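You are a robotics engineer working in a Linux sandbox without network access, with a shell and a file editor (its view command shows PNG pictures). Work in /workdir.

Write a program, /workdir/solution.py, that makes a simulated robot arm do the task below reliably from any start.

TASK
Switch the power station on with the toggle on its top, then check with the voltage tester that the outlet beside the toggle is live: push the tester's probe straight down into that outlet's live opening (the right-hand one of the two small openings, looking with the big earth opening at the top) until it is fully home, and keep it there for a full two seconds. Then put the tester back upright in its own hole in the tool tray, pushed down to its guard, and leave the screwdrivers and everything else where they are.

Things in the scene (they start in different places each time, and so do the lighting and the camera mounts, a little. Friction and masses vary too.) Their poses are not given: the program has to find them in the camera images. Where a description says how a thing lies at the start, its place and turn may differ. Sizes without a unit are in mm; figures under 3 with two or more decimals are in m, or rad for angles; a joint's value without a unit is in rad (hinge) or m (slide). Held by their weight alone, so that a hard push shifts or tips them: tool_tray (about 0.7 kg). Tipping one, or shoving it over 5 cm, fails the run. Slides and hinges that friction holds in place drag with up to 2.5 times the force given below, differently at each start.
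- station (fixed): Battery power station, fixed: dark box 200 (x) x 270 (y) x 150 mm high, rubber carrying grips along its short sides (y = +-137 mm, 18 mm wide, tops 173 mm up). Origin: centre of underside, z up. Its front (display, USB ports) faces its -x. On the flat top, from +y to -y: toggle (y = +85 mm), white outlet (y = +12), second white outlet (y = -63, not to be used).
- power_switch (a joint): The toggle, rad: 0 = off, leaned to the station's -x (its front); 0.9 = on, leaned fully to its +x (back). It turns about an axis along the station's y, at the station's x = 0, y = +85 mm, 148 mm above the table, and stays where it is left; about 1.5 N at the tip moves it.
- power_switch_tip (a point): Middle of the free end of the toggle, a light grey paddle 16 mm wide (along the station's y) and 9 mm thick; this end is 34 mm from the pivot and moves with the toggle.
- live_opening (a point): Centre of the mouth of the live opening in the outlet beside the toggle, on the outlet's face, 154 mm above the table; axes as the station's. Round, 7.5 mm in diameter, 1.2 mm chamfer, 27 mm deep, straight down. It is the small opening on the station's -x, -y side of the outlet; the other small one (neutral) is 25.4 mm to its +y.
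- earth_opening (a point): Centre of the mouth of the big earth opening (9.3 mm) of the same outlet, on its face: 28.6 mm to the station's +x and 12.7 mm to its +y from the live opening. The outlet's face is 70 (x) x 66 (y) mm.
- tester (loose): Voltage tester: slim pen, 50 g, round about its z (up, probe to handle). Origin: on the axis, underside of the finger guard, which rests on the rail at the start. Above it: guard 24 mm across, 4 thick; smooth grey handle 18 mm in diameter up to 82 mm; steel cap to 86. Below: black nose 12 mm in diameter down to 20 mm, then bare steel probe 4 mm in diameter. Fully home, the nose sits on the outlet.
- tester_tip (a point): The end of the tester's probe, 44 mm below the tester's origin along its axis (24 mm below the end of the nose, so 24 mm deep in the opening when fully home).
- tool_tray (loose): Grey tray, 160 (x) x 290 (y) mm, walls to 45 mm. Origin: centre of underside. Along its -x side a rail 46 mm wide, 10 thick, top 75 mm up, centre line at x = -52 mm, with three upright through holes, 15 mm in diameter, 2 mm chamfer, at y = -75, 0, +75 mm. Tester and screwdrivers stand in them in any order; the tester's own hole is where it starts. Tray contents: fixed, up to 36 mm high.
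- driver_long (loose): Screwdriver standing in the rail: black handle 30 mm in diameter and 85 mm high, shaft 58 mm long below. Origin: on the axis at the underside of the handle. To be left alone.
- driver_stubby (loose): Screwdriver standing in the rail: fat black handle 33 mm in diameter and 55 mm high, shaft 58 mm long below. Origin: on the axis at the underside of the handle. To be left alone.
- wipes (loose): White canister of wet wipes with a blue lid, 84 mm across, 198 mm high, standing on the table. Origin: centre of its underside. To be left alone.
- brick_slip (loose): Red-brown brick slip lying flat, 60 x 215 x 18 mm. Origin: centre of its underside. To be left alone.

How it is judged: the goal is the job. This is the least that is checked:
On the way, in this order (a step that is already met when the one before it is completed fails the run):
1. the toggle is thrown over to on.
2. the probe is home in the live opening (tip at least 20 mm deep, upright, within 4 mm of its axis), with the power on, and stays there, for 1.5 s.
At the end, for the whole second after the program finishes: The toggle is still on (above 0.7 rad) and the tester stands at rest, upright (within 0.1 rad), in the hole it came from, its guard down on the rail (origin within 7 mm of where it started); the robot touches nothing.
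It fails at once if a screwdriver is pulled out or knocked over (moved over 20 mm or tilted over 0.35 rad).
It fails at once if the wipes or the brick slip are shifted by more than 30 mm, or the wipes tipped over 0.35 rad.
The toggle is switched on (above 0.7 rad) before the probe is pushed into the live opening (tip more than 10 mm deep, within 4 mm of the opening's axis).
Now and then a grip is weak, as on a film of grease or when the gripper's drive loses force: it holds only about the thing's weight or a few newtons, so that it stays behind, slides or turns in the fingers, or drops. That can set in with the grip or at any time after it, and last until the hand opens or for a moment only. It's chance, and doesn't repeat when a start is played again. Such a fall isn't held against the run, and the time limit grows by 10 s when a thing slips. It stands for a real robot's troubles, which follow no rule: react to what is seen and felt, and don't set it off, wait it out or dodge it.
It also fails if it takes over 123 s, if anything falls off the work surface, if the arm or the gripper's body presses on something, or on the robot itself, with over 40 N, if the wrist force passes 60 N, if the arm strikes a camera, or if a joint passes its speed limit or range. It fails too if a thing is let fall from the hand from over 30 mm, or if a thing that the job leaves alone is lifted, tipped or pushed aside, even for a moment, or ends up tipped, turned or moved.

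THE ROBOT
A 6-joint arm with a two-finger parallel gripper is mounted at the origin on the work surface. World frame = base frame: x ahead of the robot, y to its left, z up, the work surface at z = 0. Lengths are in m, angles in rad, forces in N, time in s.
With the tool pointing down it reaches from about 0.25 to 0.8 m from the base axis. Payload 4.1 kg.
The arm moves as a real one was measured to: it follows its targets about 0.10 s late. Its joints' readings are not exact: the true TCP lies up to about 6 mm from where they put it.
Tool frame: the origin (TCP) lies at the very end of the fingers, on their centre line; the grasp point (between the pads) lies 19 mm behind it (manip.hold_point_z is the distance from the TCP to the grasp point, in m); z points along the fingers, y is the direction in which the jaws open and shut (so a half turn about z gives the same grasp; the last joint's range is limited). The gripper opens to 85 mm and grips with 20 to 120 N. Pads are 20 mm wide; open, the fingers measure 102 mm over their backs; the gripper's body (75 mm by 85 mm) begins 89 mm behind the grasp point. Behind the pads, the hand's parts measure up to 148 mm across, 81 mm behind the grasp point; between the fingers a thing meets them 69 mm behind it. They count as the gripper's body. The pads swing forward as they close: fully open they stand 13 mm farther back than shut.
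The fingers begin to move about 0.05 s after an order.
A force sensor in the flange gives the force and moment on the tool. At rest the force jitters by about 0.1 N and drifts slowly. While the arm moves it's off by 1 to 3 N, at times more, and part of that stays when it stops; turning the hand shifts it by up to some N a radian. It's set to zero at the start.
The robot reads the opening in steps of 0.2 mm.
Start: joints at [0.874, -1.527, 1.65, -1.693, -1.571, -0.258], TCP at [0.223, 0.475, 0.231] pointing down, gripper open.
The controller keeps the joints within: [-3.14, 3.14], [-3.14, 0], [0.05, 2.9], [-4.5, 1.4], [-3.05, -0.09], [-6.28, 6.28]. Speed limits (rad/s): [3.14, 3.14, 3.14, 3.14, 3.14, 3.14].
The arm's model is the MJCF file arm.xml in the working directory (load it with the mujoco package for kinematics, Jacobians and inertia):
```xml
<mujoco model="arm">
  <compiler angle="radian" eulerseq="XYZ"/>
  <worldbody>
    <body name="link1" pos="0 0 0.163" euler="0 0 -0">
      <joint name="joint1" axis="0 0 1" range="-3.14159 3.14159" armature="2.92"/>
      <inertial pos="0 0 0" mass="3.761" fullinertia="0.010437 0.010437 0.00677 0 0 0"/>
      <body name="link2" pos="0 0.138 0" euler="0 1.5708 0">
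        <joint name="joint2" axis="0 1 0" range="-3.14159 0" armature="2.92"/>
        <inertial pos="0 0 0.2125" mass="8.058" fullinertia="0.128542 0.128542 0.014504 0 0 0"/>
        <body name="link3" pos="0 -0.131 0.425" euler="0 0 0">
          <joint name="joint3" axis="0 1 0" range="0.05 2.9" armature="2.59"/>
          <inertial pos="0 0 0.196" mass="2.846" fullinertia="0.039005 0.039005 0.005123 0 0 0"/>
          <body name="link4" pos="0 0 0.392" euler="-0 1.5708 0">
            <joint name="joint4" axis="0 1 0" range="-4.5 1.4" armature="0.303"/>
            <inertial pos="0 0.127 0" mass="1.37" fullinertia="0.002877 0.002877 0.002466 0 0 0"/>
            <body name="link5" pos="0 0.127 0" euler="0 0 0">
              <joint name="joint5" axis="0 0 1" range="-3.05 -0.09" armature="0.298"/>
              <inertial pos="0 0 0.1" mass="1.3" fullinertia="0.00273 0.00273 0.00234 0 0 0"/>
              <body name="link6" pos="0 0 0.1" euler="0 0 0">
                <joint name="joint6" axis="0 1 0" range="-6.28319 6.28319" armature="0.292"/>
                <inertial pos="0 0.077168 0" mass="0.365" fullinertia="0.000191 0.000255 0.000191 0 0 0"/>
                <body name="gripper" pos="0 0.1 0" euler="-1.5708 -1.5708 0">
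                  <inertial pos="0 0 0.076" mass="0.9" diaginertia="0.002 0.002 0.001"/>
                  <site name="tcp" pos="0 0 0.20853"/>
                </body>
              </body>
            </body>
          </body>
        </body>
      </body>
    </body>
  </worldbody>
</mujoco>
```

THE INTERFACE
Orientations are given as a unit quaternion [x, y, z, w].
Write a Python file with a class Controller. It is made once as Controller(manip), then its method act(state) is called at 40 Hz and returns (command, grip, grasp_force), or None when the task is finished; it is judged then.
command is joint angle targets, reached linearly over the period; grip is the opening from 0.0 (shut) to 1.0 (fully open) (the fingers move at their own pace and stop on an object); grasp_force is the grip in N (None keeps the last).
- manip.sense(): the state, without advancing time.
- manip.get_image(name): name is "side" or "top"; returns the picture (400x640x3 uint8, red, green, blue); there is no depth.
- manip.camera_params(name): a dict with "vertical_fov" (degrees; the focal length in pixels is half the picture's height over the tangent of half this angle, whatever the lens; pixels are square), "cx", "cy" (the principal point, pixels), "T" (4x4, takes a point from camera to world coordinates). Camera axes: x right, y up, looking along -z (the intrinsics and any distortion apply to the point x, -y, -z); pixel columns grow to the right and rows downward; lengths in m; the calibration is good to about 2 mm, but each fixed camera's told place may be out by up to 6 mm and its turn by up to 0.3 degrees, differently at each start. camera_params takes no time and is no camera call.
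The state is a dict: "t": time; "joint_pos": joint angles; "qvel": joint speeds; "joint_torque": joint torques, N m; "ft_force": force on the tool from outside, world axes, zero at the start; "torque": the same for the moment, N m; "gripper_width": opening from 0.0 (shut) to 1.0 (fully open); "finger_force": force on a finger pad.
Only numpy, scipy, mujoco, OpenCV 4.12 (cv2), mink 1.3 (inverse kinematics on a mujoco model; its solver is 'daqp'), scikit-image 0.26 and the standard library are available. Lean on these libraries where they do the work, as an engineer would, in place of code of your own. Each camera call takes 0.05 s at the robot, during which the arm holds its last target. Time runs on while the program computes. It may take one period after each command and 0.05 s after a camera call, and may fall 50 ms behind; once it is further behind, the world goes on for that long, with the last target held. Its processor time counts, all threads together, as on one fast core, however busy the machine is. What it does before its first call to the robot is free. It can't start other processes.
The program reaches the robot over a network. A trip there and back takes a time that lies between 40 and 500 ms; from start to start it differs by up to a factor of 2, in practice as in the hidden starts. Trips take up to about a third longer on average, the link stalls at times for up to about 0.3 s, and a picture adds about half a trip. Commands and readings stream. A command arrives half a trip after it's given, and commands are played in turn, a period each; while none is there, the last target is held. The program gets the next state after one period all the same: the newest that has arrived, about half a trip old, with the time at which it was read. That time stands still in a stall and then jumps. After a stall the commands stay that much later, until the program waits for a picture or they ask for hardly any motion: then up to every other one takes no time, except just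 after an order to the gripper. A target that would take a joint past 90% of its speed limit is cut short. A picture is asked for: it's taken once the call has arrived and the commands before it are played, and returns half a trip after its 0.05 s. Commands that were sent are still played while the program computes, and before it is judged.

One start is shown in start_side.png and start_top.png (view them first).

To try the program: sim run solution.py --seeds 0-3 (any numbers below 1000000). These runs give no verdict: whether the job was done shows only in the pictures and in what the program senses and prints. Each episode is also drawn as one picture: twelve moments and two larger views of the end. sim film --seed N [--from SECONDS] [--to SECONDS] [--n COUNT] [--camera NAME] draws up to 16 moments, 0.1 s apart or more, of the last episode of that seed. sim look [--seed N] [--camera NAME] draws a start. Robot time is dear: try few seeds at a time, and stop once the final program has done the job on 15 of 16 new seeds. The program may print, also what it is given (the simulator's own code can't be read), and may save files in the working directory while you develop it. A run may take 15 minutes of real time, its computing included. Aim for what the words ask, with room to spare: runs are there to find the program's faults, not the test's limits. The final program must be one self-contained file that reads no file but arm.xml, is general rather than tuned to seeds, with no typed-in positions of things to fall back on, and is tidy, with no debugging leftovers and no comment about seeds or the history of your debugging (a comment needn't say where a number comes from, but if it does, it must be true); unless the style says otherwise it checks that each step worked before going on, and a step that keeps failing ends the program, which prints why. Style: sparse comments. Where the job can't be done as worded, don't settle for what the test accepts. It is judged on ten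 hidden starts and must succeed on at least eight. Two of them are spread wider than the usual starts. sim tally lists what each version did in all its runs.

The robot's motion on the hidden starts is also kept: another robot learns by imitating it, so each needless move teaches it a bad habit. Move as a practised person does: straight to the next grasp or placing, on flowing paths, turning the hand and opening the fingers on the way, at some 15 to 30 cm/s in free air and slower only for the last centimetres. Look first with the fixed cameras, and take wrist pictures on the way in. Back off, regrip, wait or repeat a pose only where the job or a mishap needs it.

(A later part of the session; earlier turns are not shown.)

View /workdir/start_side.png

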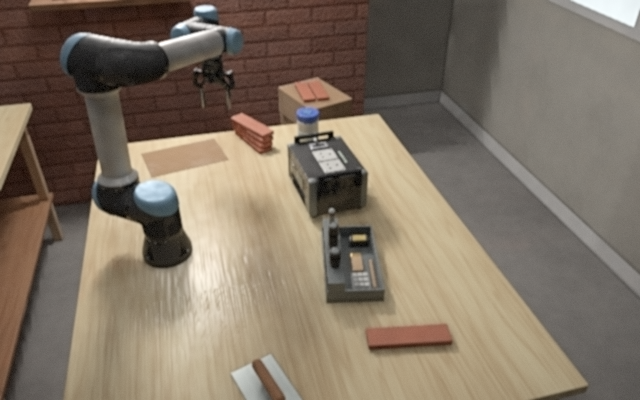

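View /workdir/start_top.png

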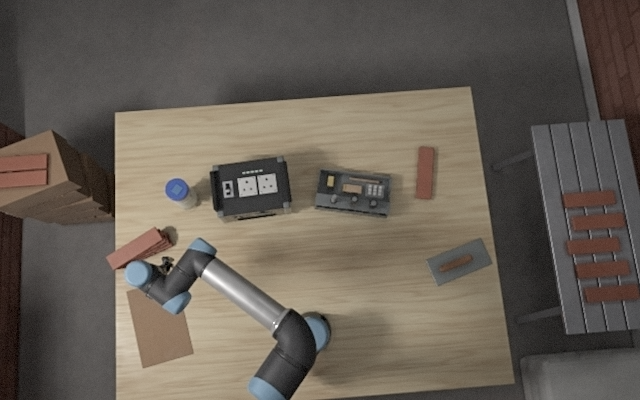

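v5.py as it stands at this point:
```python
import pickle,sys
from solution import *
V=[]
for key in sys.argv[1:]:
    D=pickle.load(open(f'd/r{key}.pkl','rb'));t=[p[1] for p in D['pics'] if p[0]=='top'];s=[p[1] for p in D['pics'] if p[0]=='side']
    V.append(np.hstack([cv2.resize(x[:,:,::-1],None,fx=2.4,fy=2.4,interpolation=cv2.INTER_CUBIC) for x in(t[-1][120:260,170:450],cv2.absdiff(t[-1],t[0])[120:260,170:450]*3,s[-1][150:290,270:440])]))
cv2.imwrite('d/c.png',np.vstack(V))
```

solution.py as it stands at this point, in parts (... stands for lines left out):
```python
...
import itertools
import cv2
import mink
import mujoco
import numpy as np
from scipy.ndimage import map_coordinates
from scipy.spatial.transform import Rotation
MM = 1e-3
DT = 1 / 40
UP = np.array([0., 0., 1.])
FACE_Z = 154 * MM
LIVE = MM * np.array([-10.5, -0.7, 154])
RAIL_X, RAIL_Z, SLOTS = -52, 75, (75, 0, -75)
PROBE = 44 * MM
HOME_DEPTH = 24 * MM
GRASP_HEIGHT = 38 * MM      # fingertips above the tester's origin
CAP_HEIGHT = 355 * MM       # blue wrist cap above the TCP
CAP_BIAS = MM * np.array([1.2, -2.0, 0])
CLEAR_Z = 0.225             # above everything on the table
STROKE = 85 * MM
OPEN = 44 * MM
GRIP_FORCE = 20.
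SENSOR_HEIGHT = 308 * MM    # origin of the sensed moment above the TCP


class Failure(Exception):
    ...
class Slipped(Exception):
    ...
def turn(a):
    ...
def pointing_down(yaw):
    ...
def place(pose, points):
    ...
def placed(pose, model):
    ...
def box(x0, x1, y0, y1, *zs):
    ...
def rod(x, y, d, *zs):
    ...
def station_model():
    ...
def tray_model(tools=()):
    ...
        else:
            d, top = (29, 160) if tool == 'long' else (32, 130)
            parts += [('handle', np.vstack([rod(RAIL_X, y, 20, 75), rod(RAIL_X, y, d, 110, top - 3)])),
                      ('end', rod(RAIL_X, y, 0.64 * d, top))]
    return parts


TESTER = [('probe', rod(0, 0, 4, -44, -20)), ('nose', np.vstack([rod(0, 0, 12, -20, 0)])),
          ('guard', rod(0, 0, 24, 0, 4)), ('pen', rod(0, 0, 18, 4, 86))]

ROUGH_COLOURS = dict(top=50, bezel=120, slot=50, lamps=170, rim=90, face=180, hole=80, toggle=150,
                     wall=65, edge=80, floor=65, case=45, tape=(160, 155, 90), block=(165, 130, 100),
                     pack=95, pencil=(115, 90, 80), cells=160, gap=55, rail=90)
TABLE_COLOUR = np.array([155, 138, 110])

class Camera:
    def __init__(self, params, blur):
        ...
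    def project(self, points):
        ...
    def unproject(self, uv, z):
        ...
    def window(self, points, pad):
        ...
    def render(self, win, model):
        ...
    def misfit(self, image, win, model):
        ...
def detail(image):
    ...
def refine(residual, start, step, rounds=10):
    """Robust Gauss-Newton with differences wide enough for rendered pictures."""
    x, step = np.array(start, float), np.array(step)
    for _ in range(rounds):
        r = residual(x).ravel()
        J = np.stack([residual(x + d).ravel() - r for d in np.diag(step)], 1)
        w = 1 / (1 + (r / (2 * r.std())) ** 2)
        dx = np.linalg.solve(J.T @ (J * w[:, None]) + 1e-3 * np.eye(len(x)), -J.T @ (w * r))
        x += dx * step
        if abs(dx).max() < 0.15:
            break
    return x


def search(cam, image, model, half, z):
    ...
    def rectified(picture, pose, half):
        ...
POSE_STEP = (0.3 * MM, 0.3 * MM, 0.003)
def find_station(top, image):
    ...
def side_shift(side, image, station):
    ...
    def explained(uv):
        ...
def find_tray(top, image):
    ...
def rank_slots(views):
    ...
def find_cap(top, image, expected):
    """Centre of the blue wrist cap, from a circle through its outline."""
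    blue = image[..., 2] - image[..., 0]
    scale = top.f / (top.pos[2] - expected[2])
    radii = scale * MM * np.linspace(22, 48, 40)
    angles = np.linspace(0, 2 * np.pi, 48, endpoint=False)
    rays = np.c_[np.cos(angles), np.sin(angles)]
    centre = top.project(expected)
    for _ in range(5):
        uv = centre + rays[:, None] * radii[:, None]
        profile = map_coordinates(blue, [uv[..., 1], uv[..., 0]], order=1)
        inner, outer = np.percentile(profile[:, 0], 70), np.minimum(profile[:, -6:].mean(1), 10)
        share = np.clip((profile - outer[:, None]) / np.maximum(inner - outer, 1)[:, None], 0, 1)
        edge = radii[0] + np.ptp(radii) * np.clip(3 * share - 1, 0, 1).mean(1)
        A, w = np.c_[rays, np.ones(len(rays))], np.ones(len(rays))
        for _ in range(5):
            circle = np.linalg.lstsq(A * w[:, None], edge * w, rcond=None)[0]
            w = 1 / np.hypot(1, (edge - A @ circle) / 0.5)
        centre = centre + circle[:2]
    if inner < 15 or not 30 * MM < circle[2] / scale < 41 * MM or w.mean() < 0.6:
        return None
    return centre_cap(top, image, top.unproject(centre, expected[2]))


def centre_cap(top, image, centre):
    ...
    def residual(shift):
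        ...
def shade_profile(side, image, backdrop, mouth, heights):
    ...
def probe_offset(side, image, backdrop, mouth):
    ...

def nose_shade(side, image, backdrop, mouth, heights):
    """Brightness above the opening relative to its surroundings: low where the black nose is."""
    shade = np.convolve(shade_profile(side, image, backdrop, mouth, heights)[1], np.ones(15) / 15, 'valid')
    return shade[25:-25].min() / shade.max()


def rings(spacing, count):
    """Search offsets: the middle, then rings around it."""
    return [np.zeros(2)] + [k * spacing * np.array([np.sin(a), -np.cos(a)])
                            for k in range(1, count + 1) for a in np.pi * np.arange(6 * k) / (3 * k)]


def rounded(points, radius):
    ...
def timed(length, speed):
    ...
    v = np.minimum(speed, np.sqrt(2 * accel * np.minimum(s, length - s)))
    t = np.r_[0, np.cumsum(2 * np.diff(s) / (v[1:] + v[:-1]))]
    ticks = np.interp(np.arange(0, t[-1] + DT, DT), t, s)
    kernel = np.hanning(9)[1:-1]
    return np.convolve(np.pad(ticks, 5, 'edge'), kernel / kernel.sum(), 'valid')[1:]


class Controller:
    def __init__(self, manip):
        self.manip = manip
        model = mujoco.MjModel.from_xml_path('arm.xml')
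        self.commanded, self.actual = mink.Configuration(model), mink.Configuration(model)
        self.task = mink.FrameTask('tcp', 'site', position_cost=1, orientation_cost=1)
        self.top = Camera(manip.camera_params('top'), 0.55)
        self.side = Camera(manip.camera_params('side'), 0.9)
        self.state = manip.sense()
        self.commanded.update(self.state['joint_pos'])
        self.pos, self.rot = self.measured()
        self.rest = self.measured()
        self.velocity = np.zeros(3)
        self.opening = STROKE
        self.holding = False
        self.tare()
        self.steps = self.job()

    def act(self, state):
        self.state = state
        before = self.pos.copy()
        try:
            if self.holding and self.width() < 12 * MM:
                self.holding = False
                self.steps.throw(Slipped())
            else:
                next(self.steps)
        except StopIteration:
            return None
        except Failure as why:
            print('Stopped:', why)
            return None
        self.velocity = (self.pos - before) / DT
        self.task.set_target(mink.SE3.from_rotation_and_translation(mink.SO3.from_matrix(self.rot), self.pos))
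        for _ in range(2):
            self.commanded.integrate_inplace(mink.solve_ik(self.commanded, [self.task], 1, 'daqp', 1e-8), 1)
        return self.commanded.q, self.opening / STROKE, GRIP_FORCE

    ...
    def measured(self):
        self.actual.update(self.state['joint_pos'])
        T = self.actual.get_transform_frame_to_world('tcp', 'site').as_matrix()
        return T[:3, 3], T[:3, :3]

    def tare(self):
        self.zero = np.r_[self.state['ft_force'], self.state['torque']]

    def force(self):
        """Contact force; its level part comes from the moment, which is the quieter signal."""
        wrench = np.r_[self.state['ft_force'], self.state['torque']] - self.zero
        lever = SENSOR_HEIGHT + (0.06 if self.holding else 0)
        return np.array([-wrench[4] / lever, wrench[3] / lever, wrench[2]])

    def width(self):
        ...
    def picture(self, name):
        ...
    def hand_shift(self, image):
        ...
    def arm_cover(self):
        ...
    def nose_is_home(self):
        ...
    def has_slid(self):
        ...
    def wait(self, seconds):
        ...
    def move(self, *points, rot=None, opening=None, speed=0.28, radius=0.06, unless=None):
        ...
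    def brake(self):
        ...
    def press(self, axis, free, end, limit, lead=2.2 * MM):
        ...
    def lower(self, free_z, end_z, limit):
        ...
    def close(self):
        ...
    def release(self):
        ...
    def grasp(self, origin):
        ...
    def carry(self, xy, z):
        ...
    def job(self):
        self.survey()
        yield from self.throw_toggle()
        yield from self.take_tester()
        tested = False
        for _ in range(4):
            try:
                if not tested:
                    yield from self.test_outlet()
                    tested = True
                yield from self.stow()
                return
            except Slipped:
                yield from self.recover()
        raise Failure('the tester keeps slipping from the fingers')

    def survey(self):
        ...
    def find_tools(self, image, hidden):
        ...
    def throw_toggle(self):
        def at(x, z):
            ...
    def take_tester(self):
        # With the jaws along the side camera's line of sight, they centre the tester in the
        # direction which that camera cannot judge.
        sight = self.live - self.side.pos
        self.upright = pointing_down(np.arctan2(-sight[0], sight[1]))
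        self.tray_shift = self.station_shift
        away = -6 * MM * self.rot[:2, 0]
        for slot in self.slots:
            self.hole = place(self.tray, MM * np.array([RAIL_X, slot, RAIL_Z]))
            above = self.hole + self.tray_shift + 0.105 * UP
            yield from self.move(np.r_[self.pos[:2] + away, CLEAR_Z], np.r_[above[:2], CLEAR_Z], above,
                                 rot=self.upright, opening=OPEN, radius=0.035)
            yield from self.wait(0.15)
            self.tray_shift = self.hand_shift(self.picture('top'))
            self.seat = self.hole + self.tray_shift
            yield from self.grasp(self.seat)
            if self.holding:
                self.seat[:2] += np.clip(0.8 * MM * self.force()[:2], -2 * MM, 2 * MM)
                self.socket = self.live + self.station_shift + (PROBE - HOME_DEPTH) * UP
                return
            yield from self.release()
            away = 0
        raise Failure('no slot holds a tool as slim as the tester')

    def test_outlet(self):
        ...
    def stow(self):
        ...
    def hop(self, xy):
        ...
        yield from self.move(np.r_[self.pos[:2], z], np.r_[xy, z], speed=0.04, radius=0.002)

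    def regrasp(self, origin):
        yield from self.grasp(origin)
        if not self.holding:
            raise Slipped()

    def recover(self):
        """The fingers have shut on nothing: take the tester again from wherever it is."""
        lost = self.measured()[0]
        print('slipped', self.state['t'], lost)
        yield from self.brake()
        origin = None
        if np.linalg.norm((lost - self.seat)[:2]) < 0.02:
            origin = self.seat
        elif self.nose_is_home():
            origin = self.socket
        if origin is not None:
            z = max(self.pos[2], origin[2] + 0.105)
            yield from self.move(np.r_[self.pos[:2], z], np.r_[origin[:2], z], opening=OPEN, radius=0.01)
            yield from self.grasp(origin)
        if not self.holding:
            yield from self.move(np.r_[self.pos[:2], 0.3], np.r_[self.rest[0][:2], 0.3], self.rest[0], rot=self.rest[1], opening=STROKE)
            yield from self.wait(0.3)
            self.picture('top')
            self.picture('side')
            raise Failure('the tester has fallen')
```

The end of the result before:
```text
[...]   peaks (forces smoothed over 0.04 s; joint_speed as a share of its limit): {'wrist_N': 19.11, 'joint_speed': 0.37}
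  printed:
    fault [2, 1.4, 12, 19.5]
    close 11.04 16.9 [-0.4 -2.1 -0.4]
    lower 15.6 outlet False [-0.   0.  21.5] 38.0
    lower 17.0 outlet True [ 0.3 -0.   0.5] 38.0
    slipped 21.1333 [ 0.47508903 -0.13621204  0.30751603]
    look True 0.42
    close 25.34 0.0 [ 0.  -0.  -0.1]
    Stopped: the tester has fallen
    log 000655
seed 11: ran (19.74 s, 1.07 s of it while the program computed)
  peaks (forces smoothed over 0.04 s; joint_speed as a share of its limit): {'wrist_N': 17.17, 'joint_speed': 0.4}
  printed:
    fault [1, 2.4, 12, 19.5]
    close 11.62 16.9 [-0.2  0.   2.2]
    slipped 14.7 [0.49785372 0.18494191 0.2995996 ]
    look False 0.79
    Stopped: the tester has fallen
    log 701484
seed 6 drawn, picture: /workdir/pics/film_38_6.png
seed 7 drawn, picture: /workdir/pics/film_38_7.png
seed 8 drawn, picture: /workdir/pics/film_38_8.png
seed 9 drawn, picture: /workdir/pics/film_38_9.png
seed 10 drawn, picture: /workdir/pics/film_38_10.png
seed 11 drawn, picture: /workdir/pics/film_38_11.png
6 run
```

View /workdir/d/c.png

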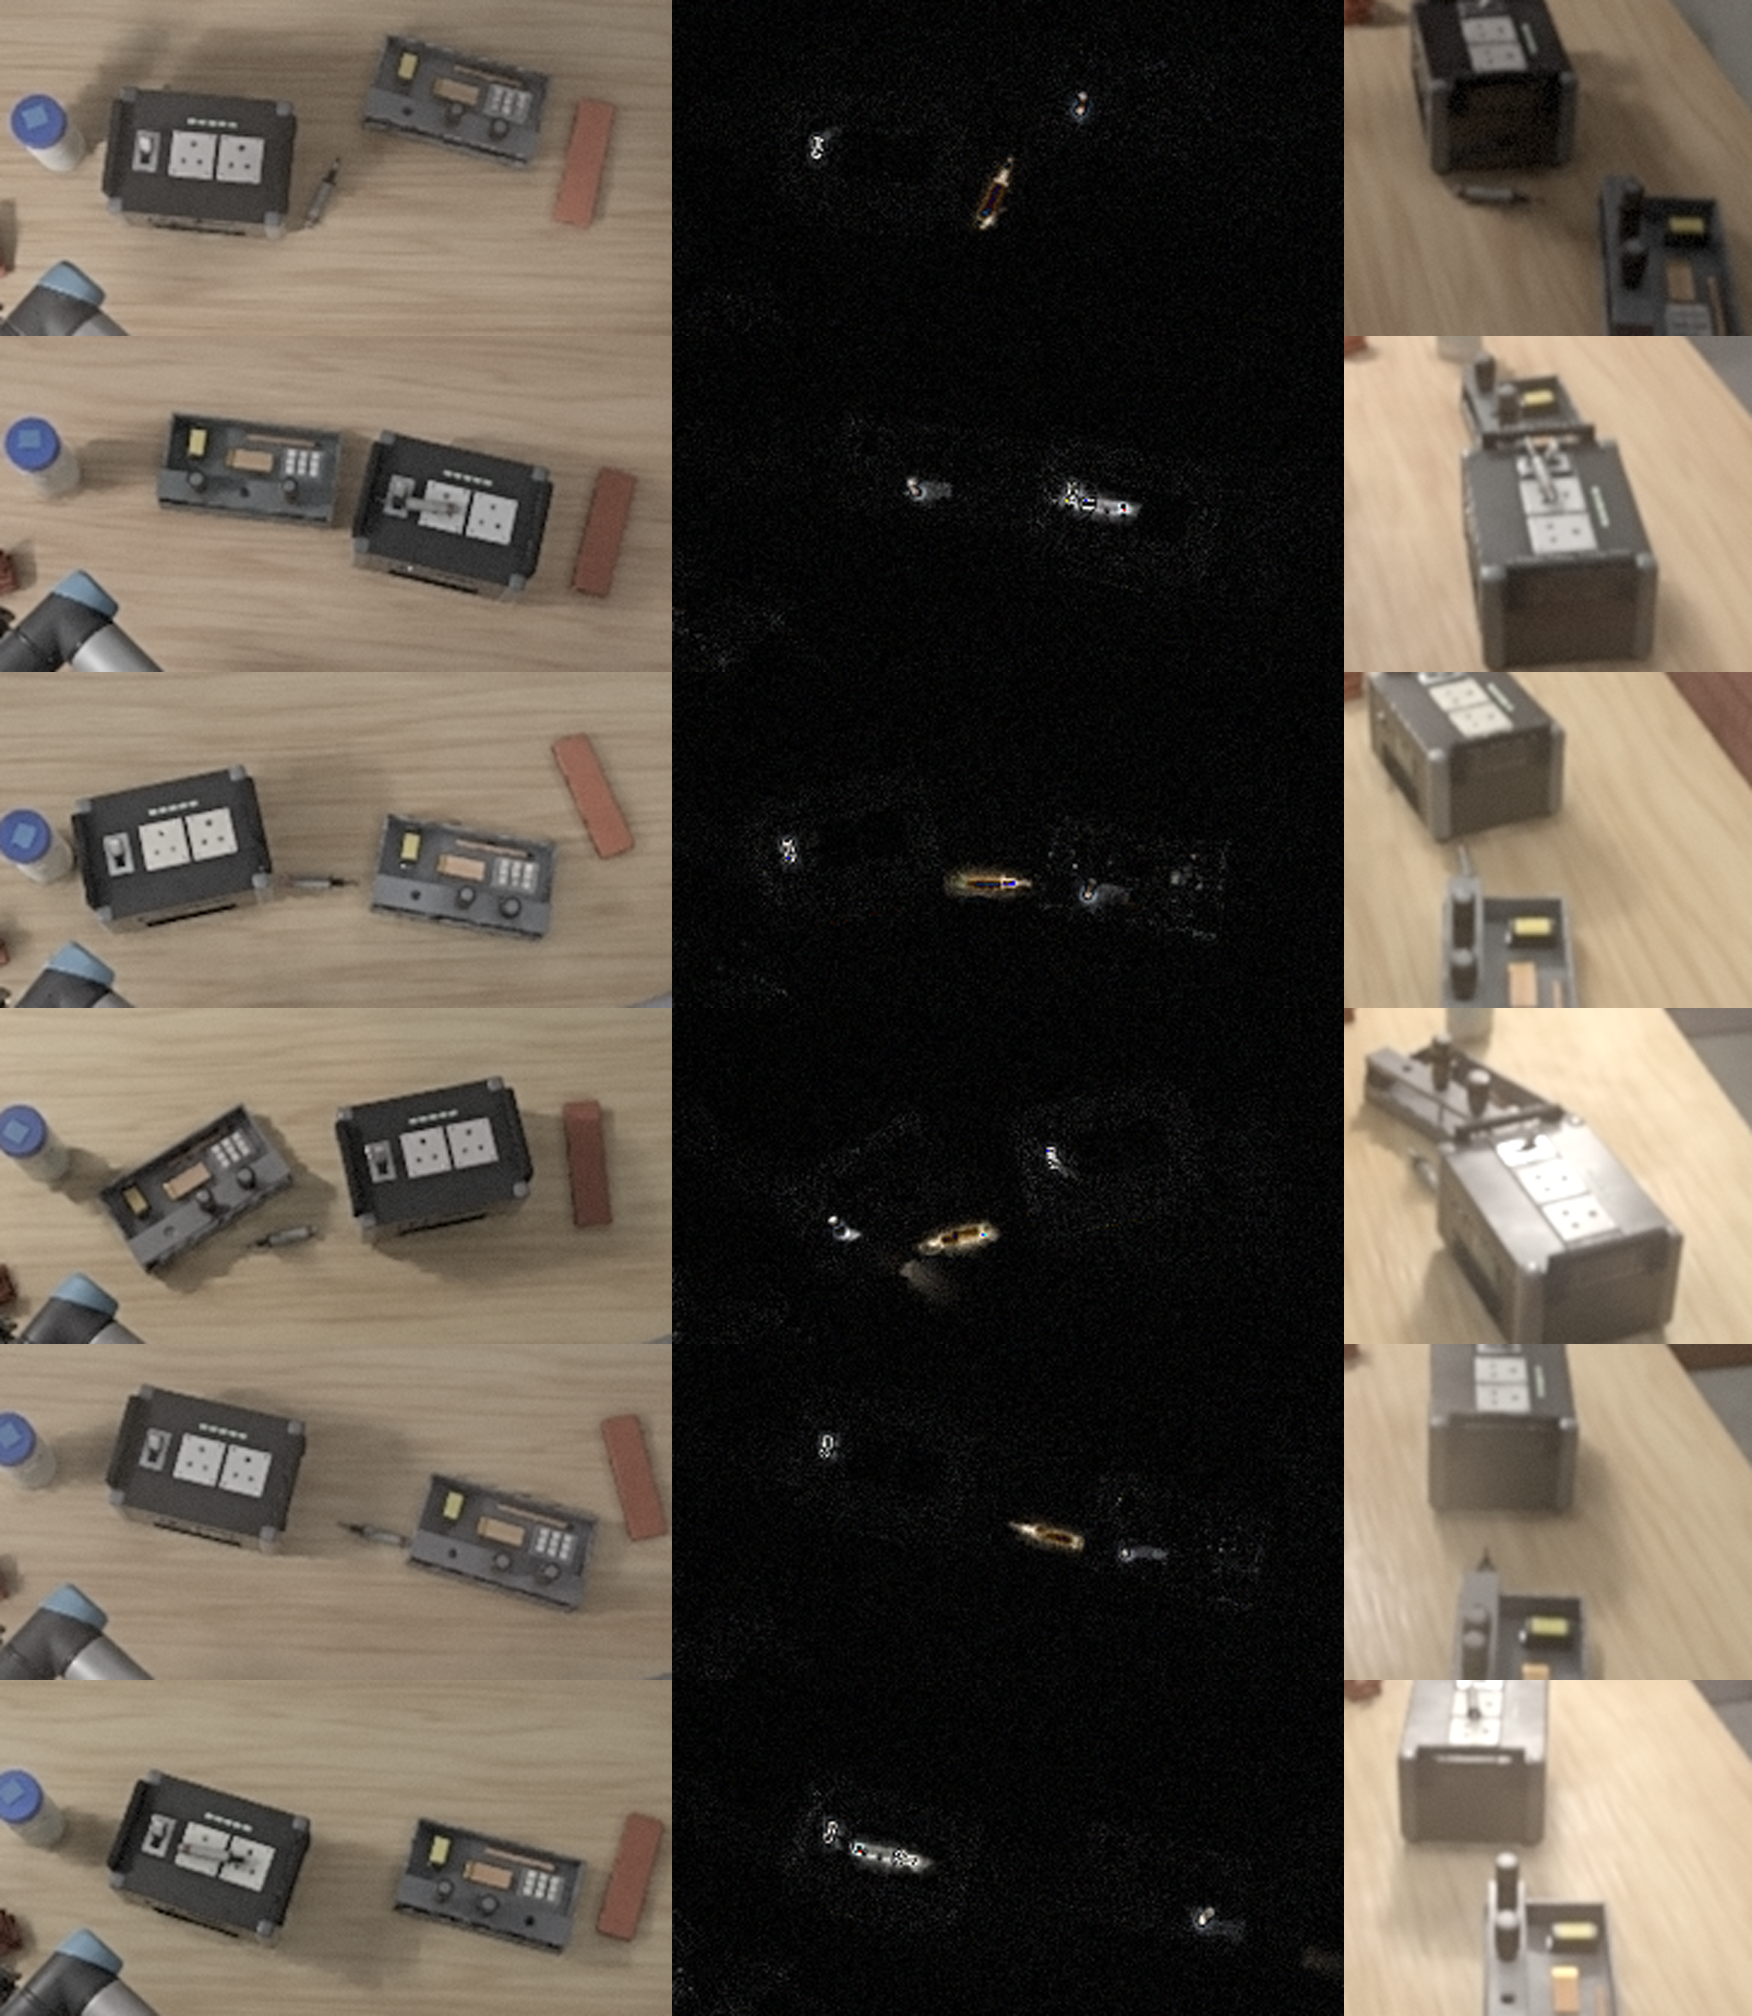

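```bash
cd /workdir; python - <<'E'
s=open('solution.py').read()
def rep(a,b):
    global s
    assert s.count(a)==1,a
    s=s.replace(a,b)
def between(a,b,new):
    global s
    i=s.index(a);j=s.index(b,i) if b else len(s);s=s[:i]+new+s[j:]
rep('''def rings(''','''def find_wipes(top, image):
    blue = cv2.GaussianBlur(image[..., 2] - image[..., 1], (0, 0), 6)
    return top.unproject(np.array(cv2.minMaxLoc(blue)[3]), 0.195)


def find_fallen(top, image, before, station):
    """(origin, axis) of the tester lying on the table or the station, from the change in the picture."""
    change = cv2.GaussianBlur(abs(image - before).max(2), (0, 0), 1)
    change[top.window(place(station, box(-20, 20, 77, 93, 150, 180)), 1)] = 0
    _, labels = cv2.connectedComponents((change > 14).astype('u1'))
    weight = np.bincount(labels.ravel(), (change * (labels > 0)).ravel())
    blob = labels == weight.argmax()
    if not 80 < blob.sum() < 1000:
        return None
    uv = np.argwhere(blob)[:, ::-1]
    middle, along = uv.mean(0), np.linalg.eigh(np.cov(uv.T))[1][:, 1]
    on_top = (top.unproject(middle, 0.16) - place(station, np.zeros(3))) @ turn(station[2])
    z = 0.012 + (0.152 if (abs(on_top[:2]) < (0.1, 0.135)).all() else 0)
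    centre = top.unproject(middle, z)
    way = top.unproject(middle + along, z) - centre
    win = top.window(centre + box(-90, 90, -90, 90, 0), 0)
    lying = [(name, points @ Rotation.from_rotvec([0, np.pi / 2 + 0.037, 0]).as_matrix().T + z * UP)
             for name, points in TESTER]

    def residual(pose):
        cover = top.render(win, placed(pose, lying))
        seen = detail(image[win] - before[win] * (1 - cover.sum(2, keepdims=True))).reshape(-1, 3)
        A = detail(cover).reshape(-1, len(lying))
        return seen - A @ np.linalg.lstsq(A, seen, rcond=None)[0]

    starts = [np.r_[centre[:2] - d * MM * turn(yaw)[:2, 0], yaw]
              for yaw in np.arctan2(way[1], way[0]) + np.array([0, np.pi]) for d in (15, 25, 35, 45)]
    pose = min((refine(residual, p, (0.5 * MM, 0.5 * MM, 0.01), 20) for p in starts), key=lambda p: residual(p).std())
    return np.r_[pose[:2], z], turn(pose[2])[:, 0] - 0.037 * UP


def rings(''')
rep('''class Controller:''','''def reach_for(config, pos, rot, rounds=2):
    task = mink.FrameTask('tcp', 'site', position_cost=1, orientation_cost=1)
    task.set_target(mink.SE3.from_rotation_and_translation(mink.SO3.from_matrix(rot), pos))
    for _ in range(rounds):
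        config.integrate_inplace(mink.solve_ik(config, [task], 1, 'daqp', 1e-8), 1)
    return np.linalg.norm(task.compute_error(config))


class Rehearsal:
    """The arm and its surroundings as simple solids, to try out paths with the hand leaning."""

    def __init__(self, station, tray, slot, wipes):
        spec = mujoco.MjSpec.from_file('arm.xml')
        world, limb, hand = 1, 2, 4

        def block(body, kind, pose, *bounds):
            corners = box(*bounds)
            spec.body(body).add_geom(type=mujoco.mjtGeom.mjGEOM_BOX, size=np.ptp(corners, axis=0) / 2,
                                     pos=place(pose, corners.mean(0)), contype=kind, conaffinity=7 - kind,
                                     quat=[np.cos(pose[2] / 2), 0, 0, np.sin(pose[2] / 2)])

        def tube(body, kind, start, end, radius, meets=world):
            spec.body(body).add_geom(type=mujoco.mjtGeom.mjGEOM_CYLINDER, fromto=np.r_[start, end],
                                     size=[radius, 0, 0], contype=kind, conaffinity=meets)

        origin = np.zeros(3)
        block('world', world, origin, -1500, 1500, -1500, 1500, -100, 0)
        block('world', world, station, -106, 106, -142, 142, 0, 153)
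        block('world', world, station, 0, 26, 72, 98, 150, 185)
        for y in (-137, 137):
            block('world', world, station, -82, 82, y - 14, y + 14, 100, 177)
        block('world', world, tray, -84, 84, -149, 149, 0, 49)
        block('world', world, tray, -79, -25, -149, 149, 0, 77)
        for y in set(SLOTS) - {slot}:
            block('world', world, tray, RAIL_X - 24, RAIL_X + 24, y - 24, y + 24, 75, 168)
        tube('world', world, wipes * [1, 1, 0], wipes + 0.015 * UP, 0.06, hand)
        tube('world', world, origin, 0.24 * UP, 0.09, hand)
        tube('link2', limb, origin, 0.425 * UP, 0.07, hand)
        tube('link3', limb, origin, 0.44 * UP, 0.05)
        tube('link4', 0, (0, -0.06, 0), (0, 0.127, 0), 0.05)
        tube('link5', 0, -0.06 * UP, 0.1 * UP, 0.05)
        tube('link6', 0, (0, -0.06, 0), (0, 0.1, 0), 0.05)
        tube('gripper', hand, origin, 0.1 * UP, 0.045)
        for x, y, z0, z1 in ((19, 68, 85, 135), (14, 46, 135, 165), (11, 26, 165, 200)):
            block('gripper', hand, origin, -x, x, -y, y, z0, z1)
        self.config = mink.Configuration(spec.compile())

    def follow(self, q, poses):
        """Joint angles after straight moves through the poses; None if out of reach or in collision."""
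        self.config.update(q)
        for (p0, r0), (p1, r1) in zip(poses, poses[1:]):
            spin = Rotation.from_matrix(r1 @ r0.T).as_rotvec()
            steps = 1 + int(max(np.linalg.norm(p1 - p0) / 0.02, np.linalg.norm(spin) / 0.1))
            for u in np.arange(1, steps + 1) / steps:
                error = reach_for(self.config, p0 + u * (p1 - p0), Rotation.from_rotvec(u * spin).as_matrix() @ r0)
                mujoco.mj_collision(self.config.model, self.config.data)
                if error > 2 * MM or abs(self.config.q - q).max() > 0.2 or self.config.data.ncon:
                    return None
                q = self.config.q
        return q

    def plan_pick_up(self, q, start, origin, axis, seat):
        """Hand poses (pick, put): a grasp leaning over the lying tester's handle, and one that stands it in its hole."""
        across = np.cross(UP, axis) / np.linalg.norm(axis[:2])
        for lean, along, flip in itertools.product(np.radians([50, 60, 70, 80, 90]), (0.035, 0.02, 0.055), (1, -1)):
            inward = -np.cos(lean) * axis - np.sin(lean) * np.cross(axis, across)
            inward /= np.linalg.norm(inward)
            rot = np.c_[np.cross(flip * across, inward), flip * across, inward]
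            pick = origin + along * axis + 0.002 * UP
            lifted = np.r_[pick[:2], TURN_Z], rot
            q_lifted = self.follow(q, [start, lifted, (pick, rot), lifted])
            if q_lifted is None:
                continue
            raising = Rotation.align_vectors(UP, axis)[0].as_matrix()
            for yaw in sorted(np.radians(np.arange(-180, 180, 20)), key=abs):
                change = turn(yaw) @ raising
                put, put_rot = seat + (along + 0.008) * UP, change @ rot
                back = put - 0.06 * put_rot[:, 2]
                path = [np.r_[put[:2], TURN_Z], put, back, np.r_[back[:2], TURN_Z]]
                if self.follow(q_lifted, [lifted] + [(p, put_rot) for p in path]) is not None:
                    return (pick, rot), put_rot
        return None


class Controller:''')
rep('''"""Hand poses (pick, put): a grasp leaning over the lying tester's handle, and one that stands it in its hole."""''','''"""A grasp leaning over the lying tester's handle, and the hand's turn that stands it in its hole."""''')
rep("STROKE = 85","TURN_Z = 0.31               # room to turn the tester over\nSTROKE = 85")
rep("        self.task = mink.FrameTask('tcp', 'site', position_cost=1, orientation_cost=1)\n","")
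between("        self.task.set_target(","        return self.commanded.q","        reach_for(self.commanded, self.pos, self.rot)\n")
rep("def reach_for(config, pos, rot, rounds=2):","def reach_for(config, pos, rot):");rep("""    for _ in range(rounds):
        config""","""    for _ in range(2):
        config""")
between("    def force(self)","    def width",'''    def leaning(self):
        return self.rot[2, 2] > -0.99

    def force(self):
        """Contact force. With the hand upright its level part comes from the moment, the quieter signal."""
        wrench = np.r_[self.state['ft_force'], self.state['torque']] - self.zero
        if self.leaning():
            return wrench[:3]
        lever = SENSOR_HEIGHT + (0.06 if self.holding else 0)
        return np.array([-wrench[4] / lever, wrench[3] / lever, wrench[2]])

''')
rep("""        for _ in range(4):
            try:
""","""        for _ in range(5):
            try:
                if not self.holding:
                    yield from self.recover()
""")
rep("""            except Slipped:
                yield from self.recover()
""","""            except Slipped:
                print('The tester slipped out of the fingers.')
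                yield
""")
rep("""                self.seat[:2] += np.clip""","""                self.slot = slot
                self.seat[:2] += np.clip""")
between("    def recover",None,'''    def recover(self):
        """Take the tester again from wherever it is."""
        lost = self.measured()[0]
        yield from self.brake()
        for origin, near in ((self.seat, 0.02), (self.socket, 0.06)):
            if not self.leaning() and np.linalg.norm((lost - origin)[:2]) < near:
                z = max(self.pos[2], origin[2] + 0.105)
                yield from self.move(np.r_[self.pos[:2], z], np.r_[origin[:2], z], opening=OPEN, radius=0.01)
                if origin is self.seat or self.nose_is_home():
                    yield from self.grasp(origin)
                if self.holding:
                    return
        yield from self.move(np.r_[self.pos[:2], TURN_Z])
        yield from self.move(np.r_[self.rest[0][:2], TURN_Z], self.rest[0], rot=self.rest[1], opening=STROKE)
        yield from self.wait(0.3)
        fallen = find_fallen(self.top, self.picture('top'), self.overview, self.station)
        if fallen:
            yield from self.stand_up(*fallen)
        yield from self.move(np.r_[self.seat[:2], TURN_Z], rot=self.upright, opening=OPEN)
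        yield from self.grasp(self.seat)
        if not self.holding:
            raise Slipped() if fallen else Failure('the tester is nowhere to be seen')

    def stand_up(self, origin, axis):
        """Pick up the lying tester with the hand leaning and leave it standing in its hole."""
        shift = (self.station_shift + self.tray_shift) / 2
        origin = origin + shift
        scene = Rehearsal(self.station + shift, self.tray + shift, self.slot, find_wipes(self.top, self.overview))
        plan = scene.plan_pick_up(self.commanded.q, (self.pos, self.rot), origin, axis, self.seat)
        if plan is None:
            raise Failure('the tester has fallen where the hand cannot get at it')
        (pick, rot), put_rot = plan
        yield from self.move(np.r_[pick[:2], TURN_Z], rot=rot, opening=36 * MM)
        yield from self.move(pick + 0.018 * UP, speed=0.2)
        yield from self.wait(0.6)
        self.tare()
        yield from self.lower(None, pick[2] - 0.02, 4)
        yield from self.move(self.pos + 3 * MM * UP)
        # The fingers' lowest corner has touched what the tester lies on.
        origin[2] = self.pos[2] - 3 * MM - 11 * MM * abs(rot[2, 0]) + 12 * MM
        yield from self.close()
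        lift = np.r_[self.pos[:2], TURN_Z]
        if not self.holding:
            yield from self.release()
            raise Slipped()
        seated = self.seat + put_rot @ rot.T @ (self.pos - origin)
        yield from self.move(lift, speed=0.2)
        yield from self.move(np.r_[seated[:2], TURN_Z], rot=put_rot, speed=0.2)
        yield from self.move(seated + (PROBE + 0.012) * UP, speed=0.2)
        yield from self.wait(0.6)
        self.tare()
        for offset in rings(8 * MM, 1)[1:]:
            yield from self.lower(None, seated[2] + 0.012, 4)
            if self.measured()[0][2] < seated[2] + 0.027:
                break
            yield from self.hop(seated[:2] + offset)
        else:
            raise Failure('the fallen tester does not go into its hole')
        yield from self.release()
        back = self.pos - 0.06 * put_rot[:, 2]
        yield from self.move(back, np.r_[back[:2], TURN_Z], speed=0.2, radius=0.015)
''')
open('solution.py','w').write(s)
E
cat > t13.py <<'E'
import pickle,time
from solution import *
V=[]
for key in '009418 613932 936141 735527 000655 701484'.split():
    D=pickle.load(open(f'd/r{key}.pkl','rb'));v=D['v'];T=[p for p in D['pics'] if p[0]=='top'];top=Camera(D['P']['top'],.55)
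    a,b=T[-1][1].astype('f4'),T[0][1].astype('f4');t0=time.time()
    o,ax=find_fallen(top,a,b,v['station']);t1=time.time();w=find_wipes(top,b)
    slot=round(((v['hole']-place(v['tray'],np.zeros(3)))@turn(v['tray'][2]))[1]*1e3)
    R=Rehearsal(v['station'],v['tray'],slot,w);p=R.plan_pick_up(T[0][2]['joint_pos'],T[0][4],o,ax,v['hole'])
    print(key,o.round(3),ax.round(2),w.round(2),round(t1-t0,2),round(time.time()-t1,2),p and (((p[0][0]-o)@ax).round(3),p[0][1][:,2].round(2),p[1][:,2].round(2),R.config.q.round(2)))
    u,vv=top.project(o).astype(int);im=cv2.resize(T[-1][1][vv-35:vv+35,u-35:u+35,::-1],None,fx=7,fy=7,interpolation=cv2.INTER_CUBIC)
    for d in(-.044,0,.086):cv2.circle(im,tuple(((top.project(o+d*ax)-(u-35,vv-35)+.5)*7).astype(int).tolist()),3,(0,0,255) if d<0 else (0,255,0))
    V.append(im)
cv2.imwrite('d/c.png',np.vstack([np.hstack(V[:3]),np.hstack(V[3:])]))
E
OMP_NUM_THREADS=1 python t13.py
```

View /workdir/d/c.png

```text
009418 [ 0.534 -0.015  0.012] [-0.94  0.35 -0.04] [0.58 0.43 0.2 ] 0.29 0.38 None
613932 [ 0.53  -0.102  0.164] [-0.04 -1.   -0.04] [0.57 0.48 0.2 ] 0.32 0.1 (np.float64(0.035), array([ 0.03,  0.67, -0.74]), array([ 0.75, -0.17, -0.64]), array([ 0.27, -1.85,  2.2 , -2.74, -1.94, -2.81]))
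936141 [ 0.475 -0.027  0.012] [ 0.02  1.   -0.04] [0.54 0.45 0.2 ] 0.28 0.45 (np.float64(0.035), array([-0.  , -0.04, -1.  ]), array([-0.88, -0.48,  0.  ]), array([-0.15, -0.57,  0.53,  0.04, -2.23,  0.  ]))
735527 [0.453 0.1   0.012] [ 0.05 -1.   -0.04] [0.61 0.47 0.2 ] 0.37 0.23 (np.float64(0.02), array([-0.02,  0.38, -0.93]), array([ 0.05, -0.94, -0.34]), array([ 0.75, -0.79,  0.7 , -0.42, -2.37, -0.39]))
000655 [ 0.498 -0.066  0.012] [-0.25 -0.97 -0.04] [0.59 0.5  0.2 ] 0.34 0.32 (np.float64(0.02), array([ 0.09,  0.36, -0.93]), array([-0.76, -0.55, -0.34]), array([-0.2 , -0.85,  0.79, -0.43, -2.33, -0.35]))
701484 [0.489 0.164 0.164] [ 0.17  0.99 -0.04] [0.57 0.5  0.2 ] 0.34 0.04 (np.float64(0.035), array([-0.12, -0.66, -0.74]), array([ 0.13,  0.75, -0.64]), array([-1.21, -0.99,  0.83, -0.62, -1.17,  0.36]))
```

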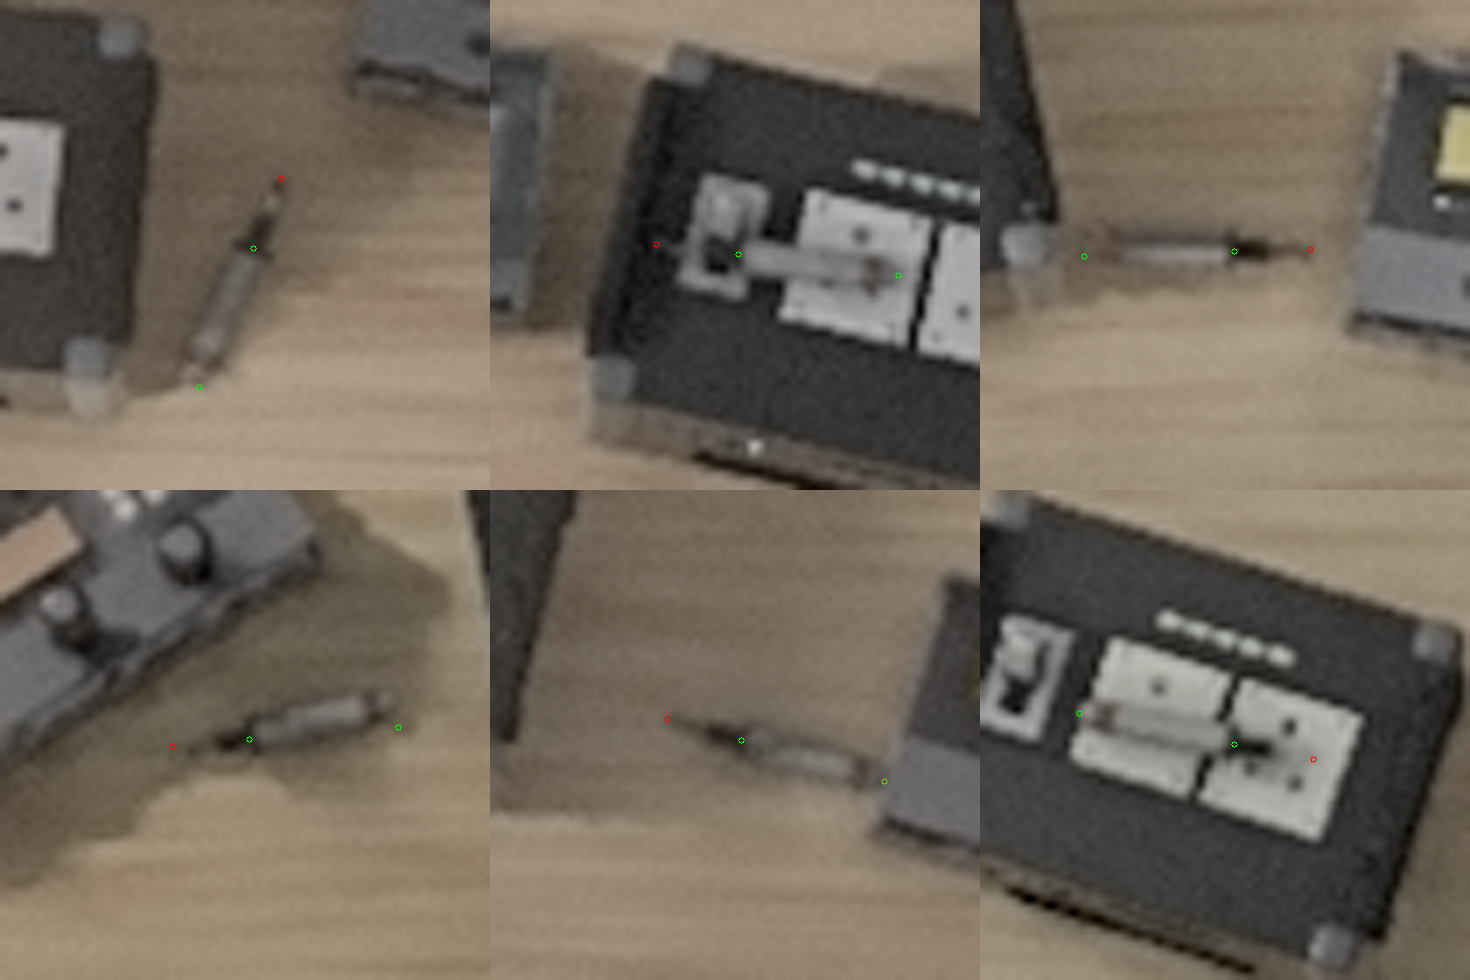

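```bash
cd /workdir; python - <<'E'
s=open('solution.py').read()
s=s.replace("""TESTER = [('probe', rod(0, 0, 4, -44, -20)), ('nose', np.vstack([rod(0, 0, 12, -20, 0)])),
          ('guard', rod(0, 0, 24, 0, 4)), ('pen', rod(0, 0, 18, 4, 86))]""","""TESTER = [('probe', rod(0, 0, 4, -44, -20)), ('nose', rod(0, 0, 12, -20, 0)), ('guard', rod(0, 0, 24, 0, 4)),
          ('cap', rod(0, 0, 18, 78, 86)), ('pen', rod(0, 0, 18, 4, 78)), ('sheen', rod(0, 0, 10, 8, 76))]""")
s=s.replace("""        seen = detail(image[win] - before[win] * (1 - cover.sum(2, keepdims=True))).reshape(-1, 3)
        A = detail(cover).reshape(-1, len(lying))
""","""        bare = before[win] * (1 - cover.sum(2, keepdims=True))
        shadow = cv2.GaussianBlur(cover.sum(2), (0, 0), 3) * bare.mean(2)
        A, seen = np.dstack([cover, shadow]).reshape(shadow.size, -1), (image[win] - bare).reshape(-1, 3)
""")
open('solution.py','w').write(s)
E
OMP_NUM_THREADS=1 python t13.py
```

View /workdir/d/c.png

```text
009418 [ 0.535 -0.014  0.012] [-0.93  0.38 -0.04] [0.58 0.43 0.2 ] 0.42 0.39 None
613932 [ 0.53  -0.101  0.164] [-0.06 -1.   -0.04] [0.57 0.48 0.2 ] 0.44 0.12 (np.float64(0.035), array([ 0.04,  0.67, -0.74]), array([ 0.76,  0.09, -0.64]), array([-0.04, -2.  ,  2.3 , -2.74, -1.45, -3.24]))
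936141 [ 0.476 -0.027  0.012] [ 0.05  1.   -0.04] [0.54 0.45 0.2 ] 0.38 0.46 (np.float64(0.035), array([-0.  , -0.04, -1.  ]), array([-0.89, -0.46,  0.  ]), array([-0.17, -0.55,  0.49,  0.06, -2.21,  0.  ]))
735527 [0.455 0.097 0.012] [ 0.18 -0.98 -0.04] [0.61 0.47 0.2 ] 0.45 0.27 (np.float64(0.035), array([-0.04,  0.21, -0.98]), array([ 0.17, -0.97, -0.17]), array([ 0.81, -0.79,  0.8 , -0.3 , -2.49, -0.23]))
000655 [ 0.498 -0.064  0.012] [-0.22 -0.97 -0.04] [0.59 0.5  0.2 ] 0.45 0.31 (np.float64(0.02), array([ 0.08,  0.37, -0.93]), array([-0.75, -0.57, -0.34]), array([-0.19, -0.86,  0.82, -0.45, -2.34, -0.36]))
701484 [0.488 0.163 0.164] [ 0.18  0.98 -0.04] [0.57 0.5  0.2 ] 0.47 0.04 (np.float64(0.035), array([-0.12, -0.66, -0.74]), array([ 0.14,  0.75, -0.64]), array([-1.21, -0.99,  0.84, -0.62, -1.17,  0.37]))
```

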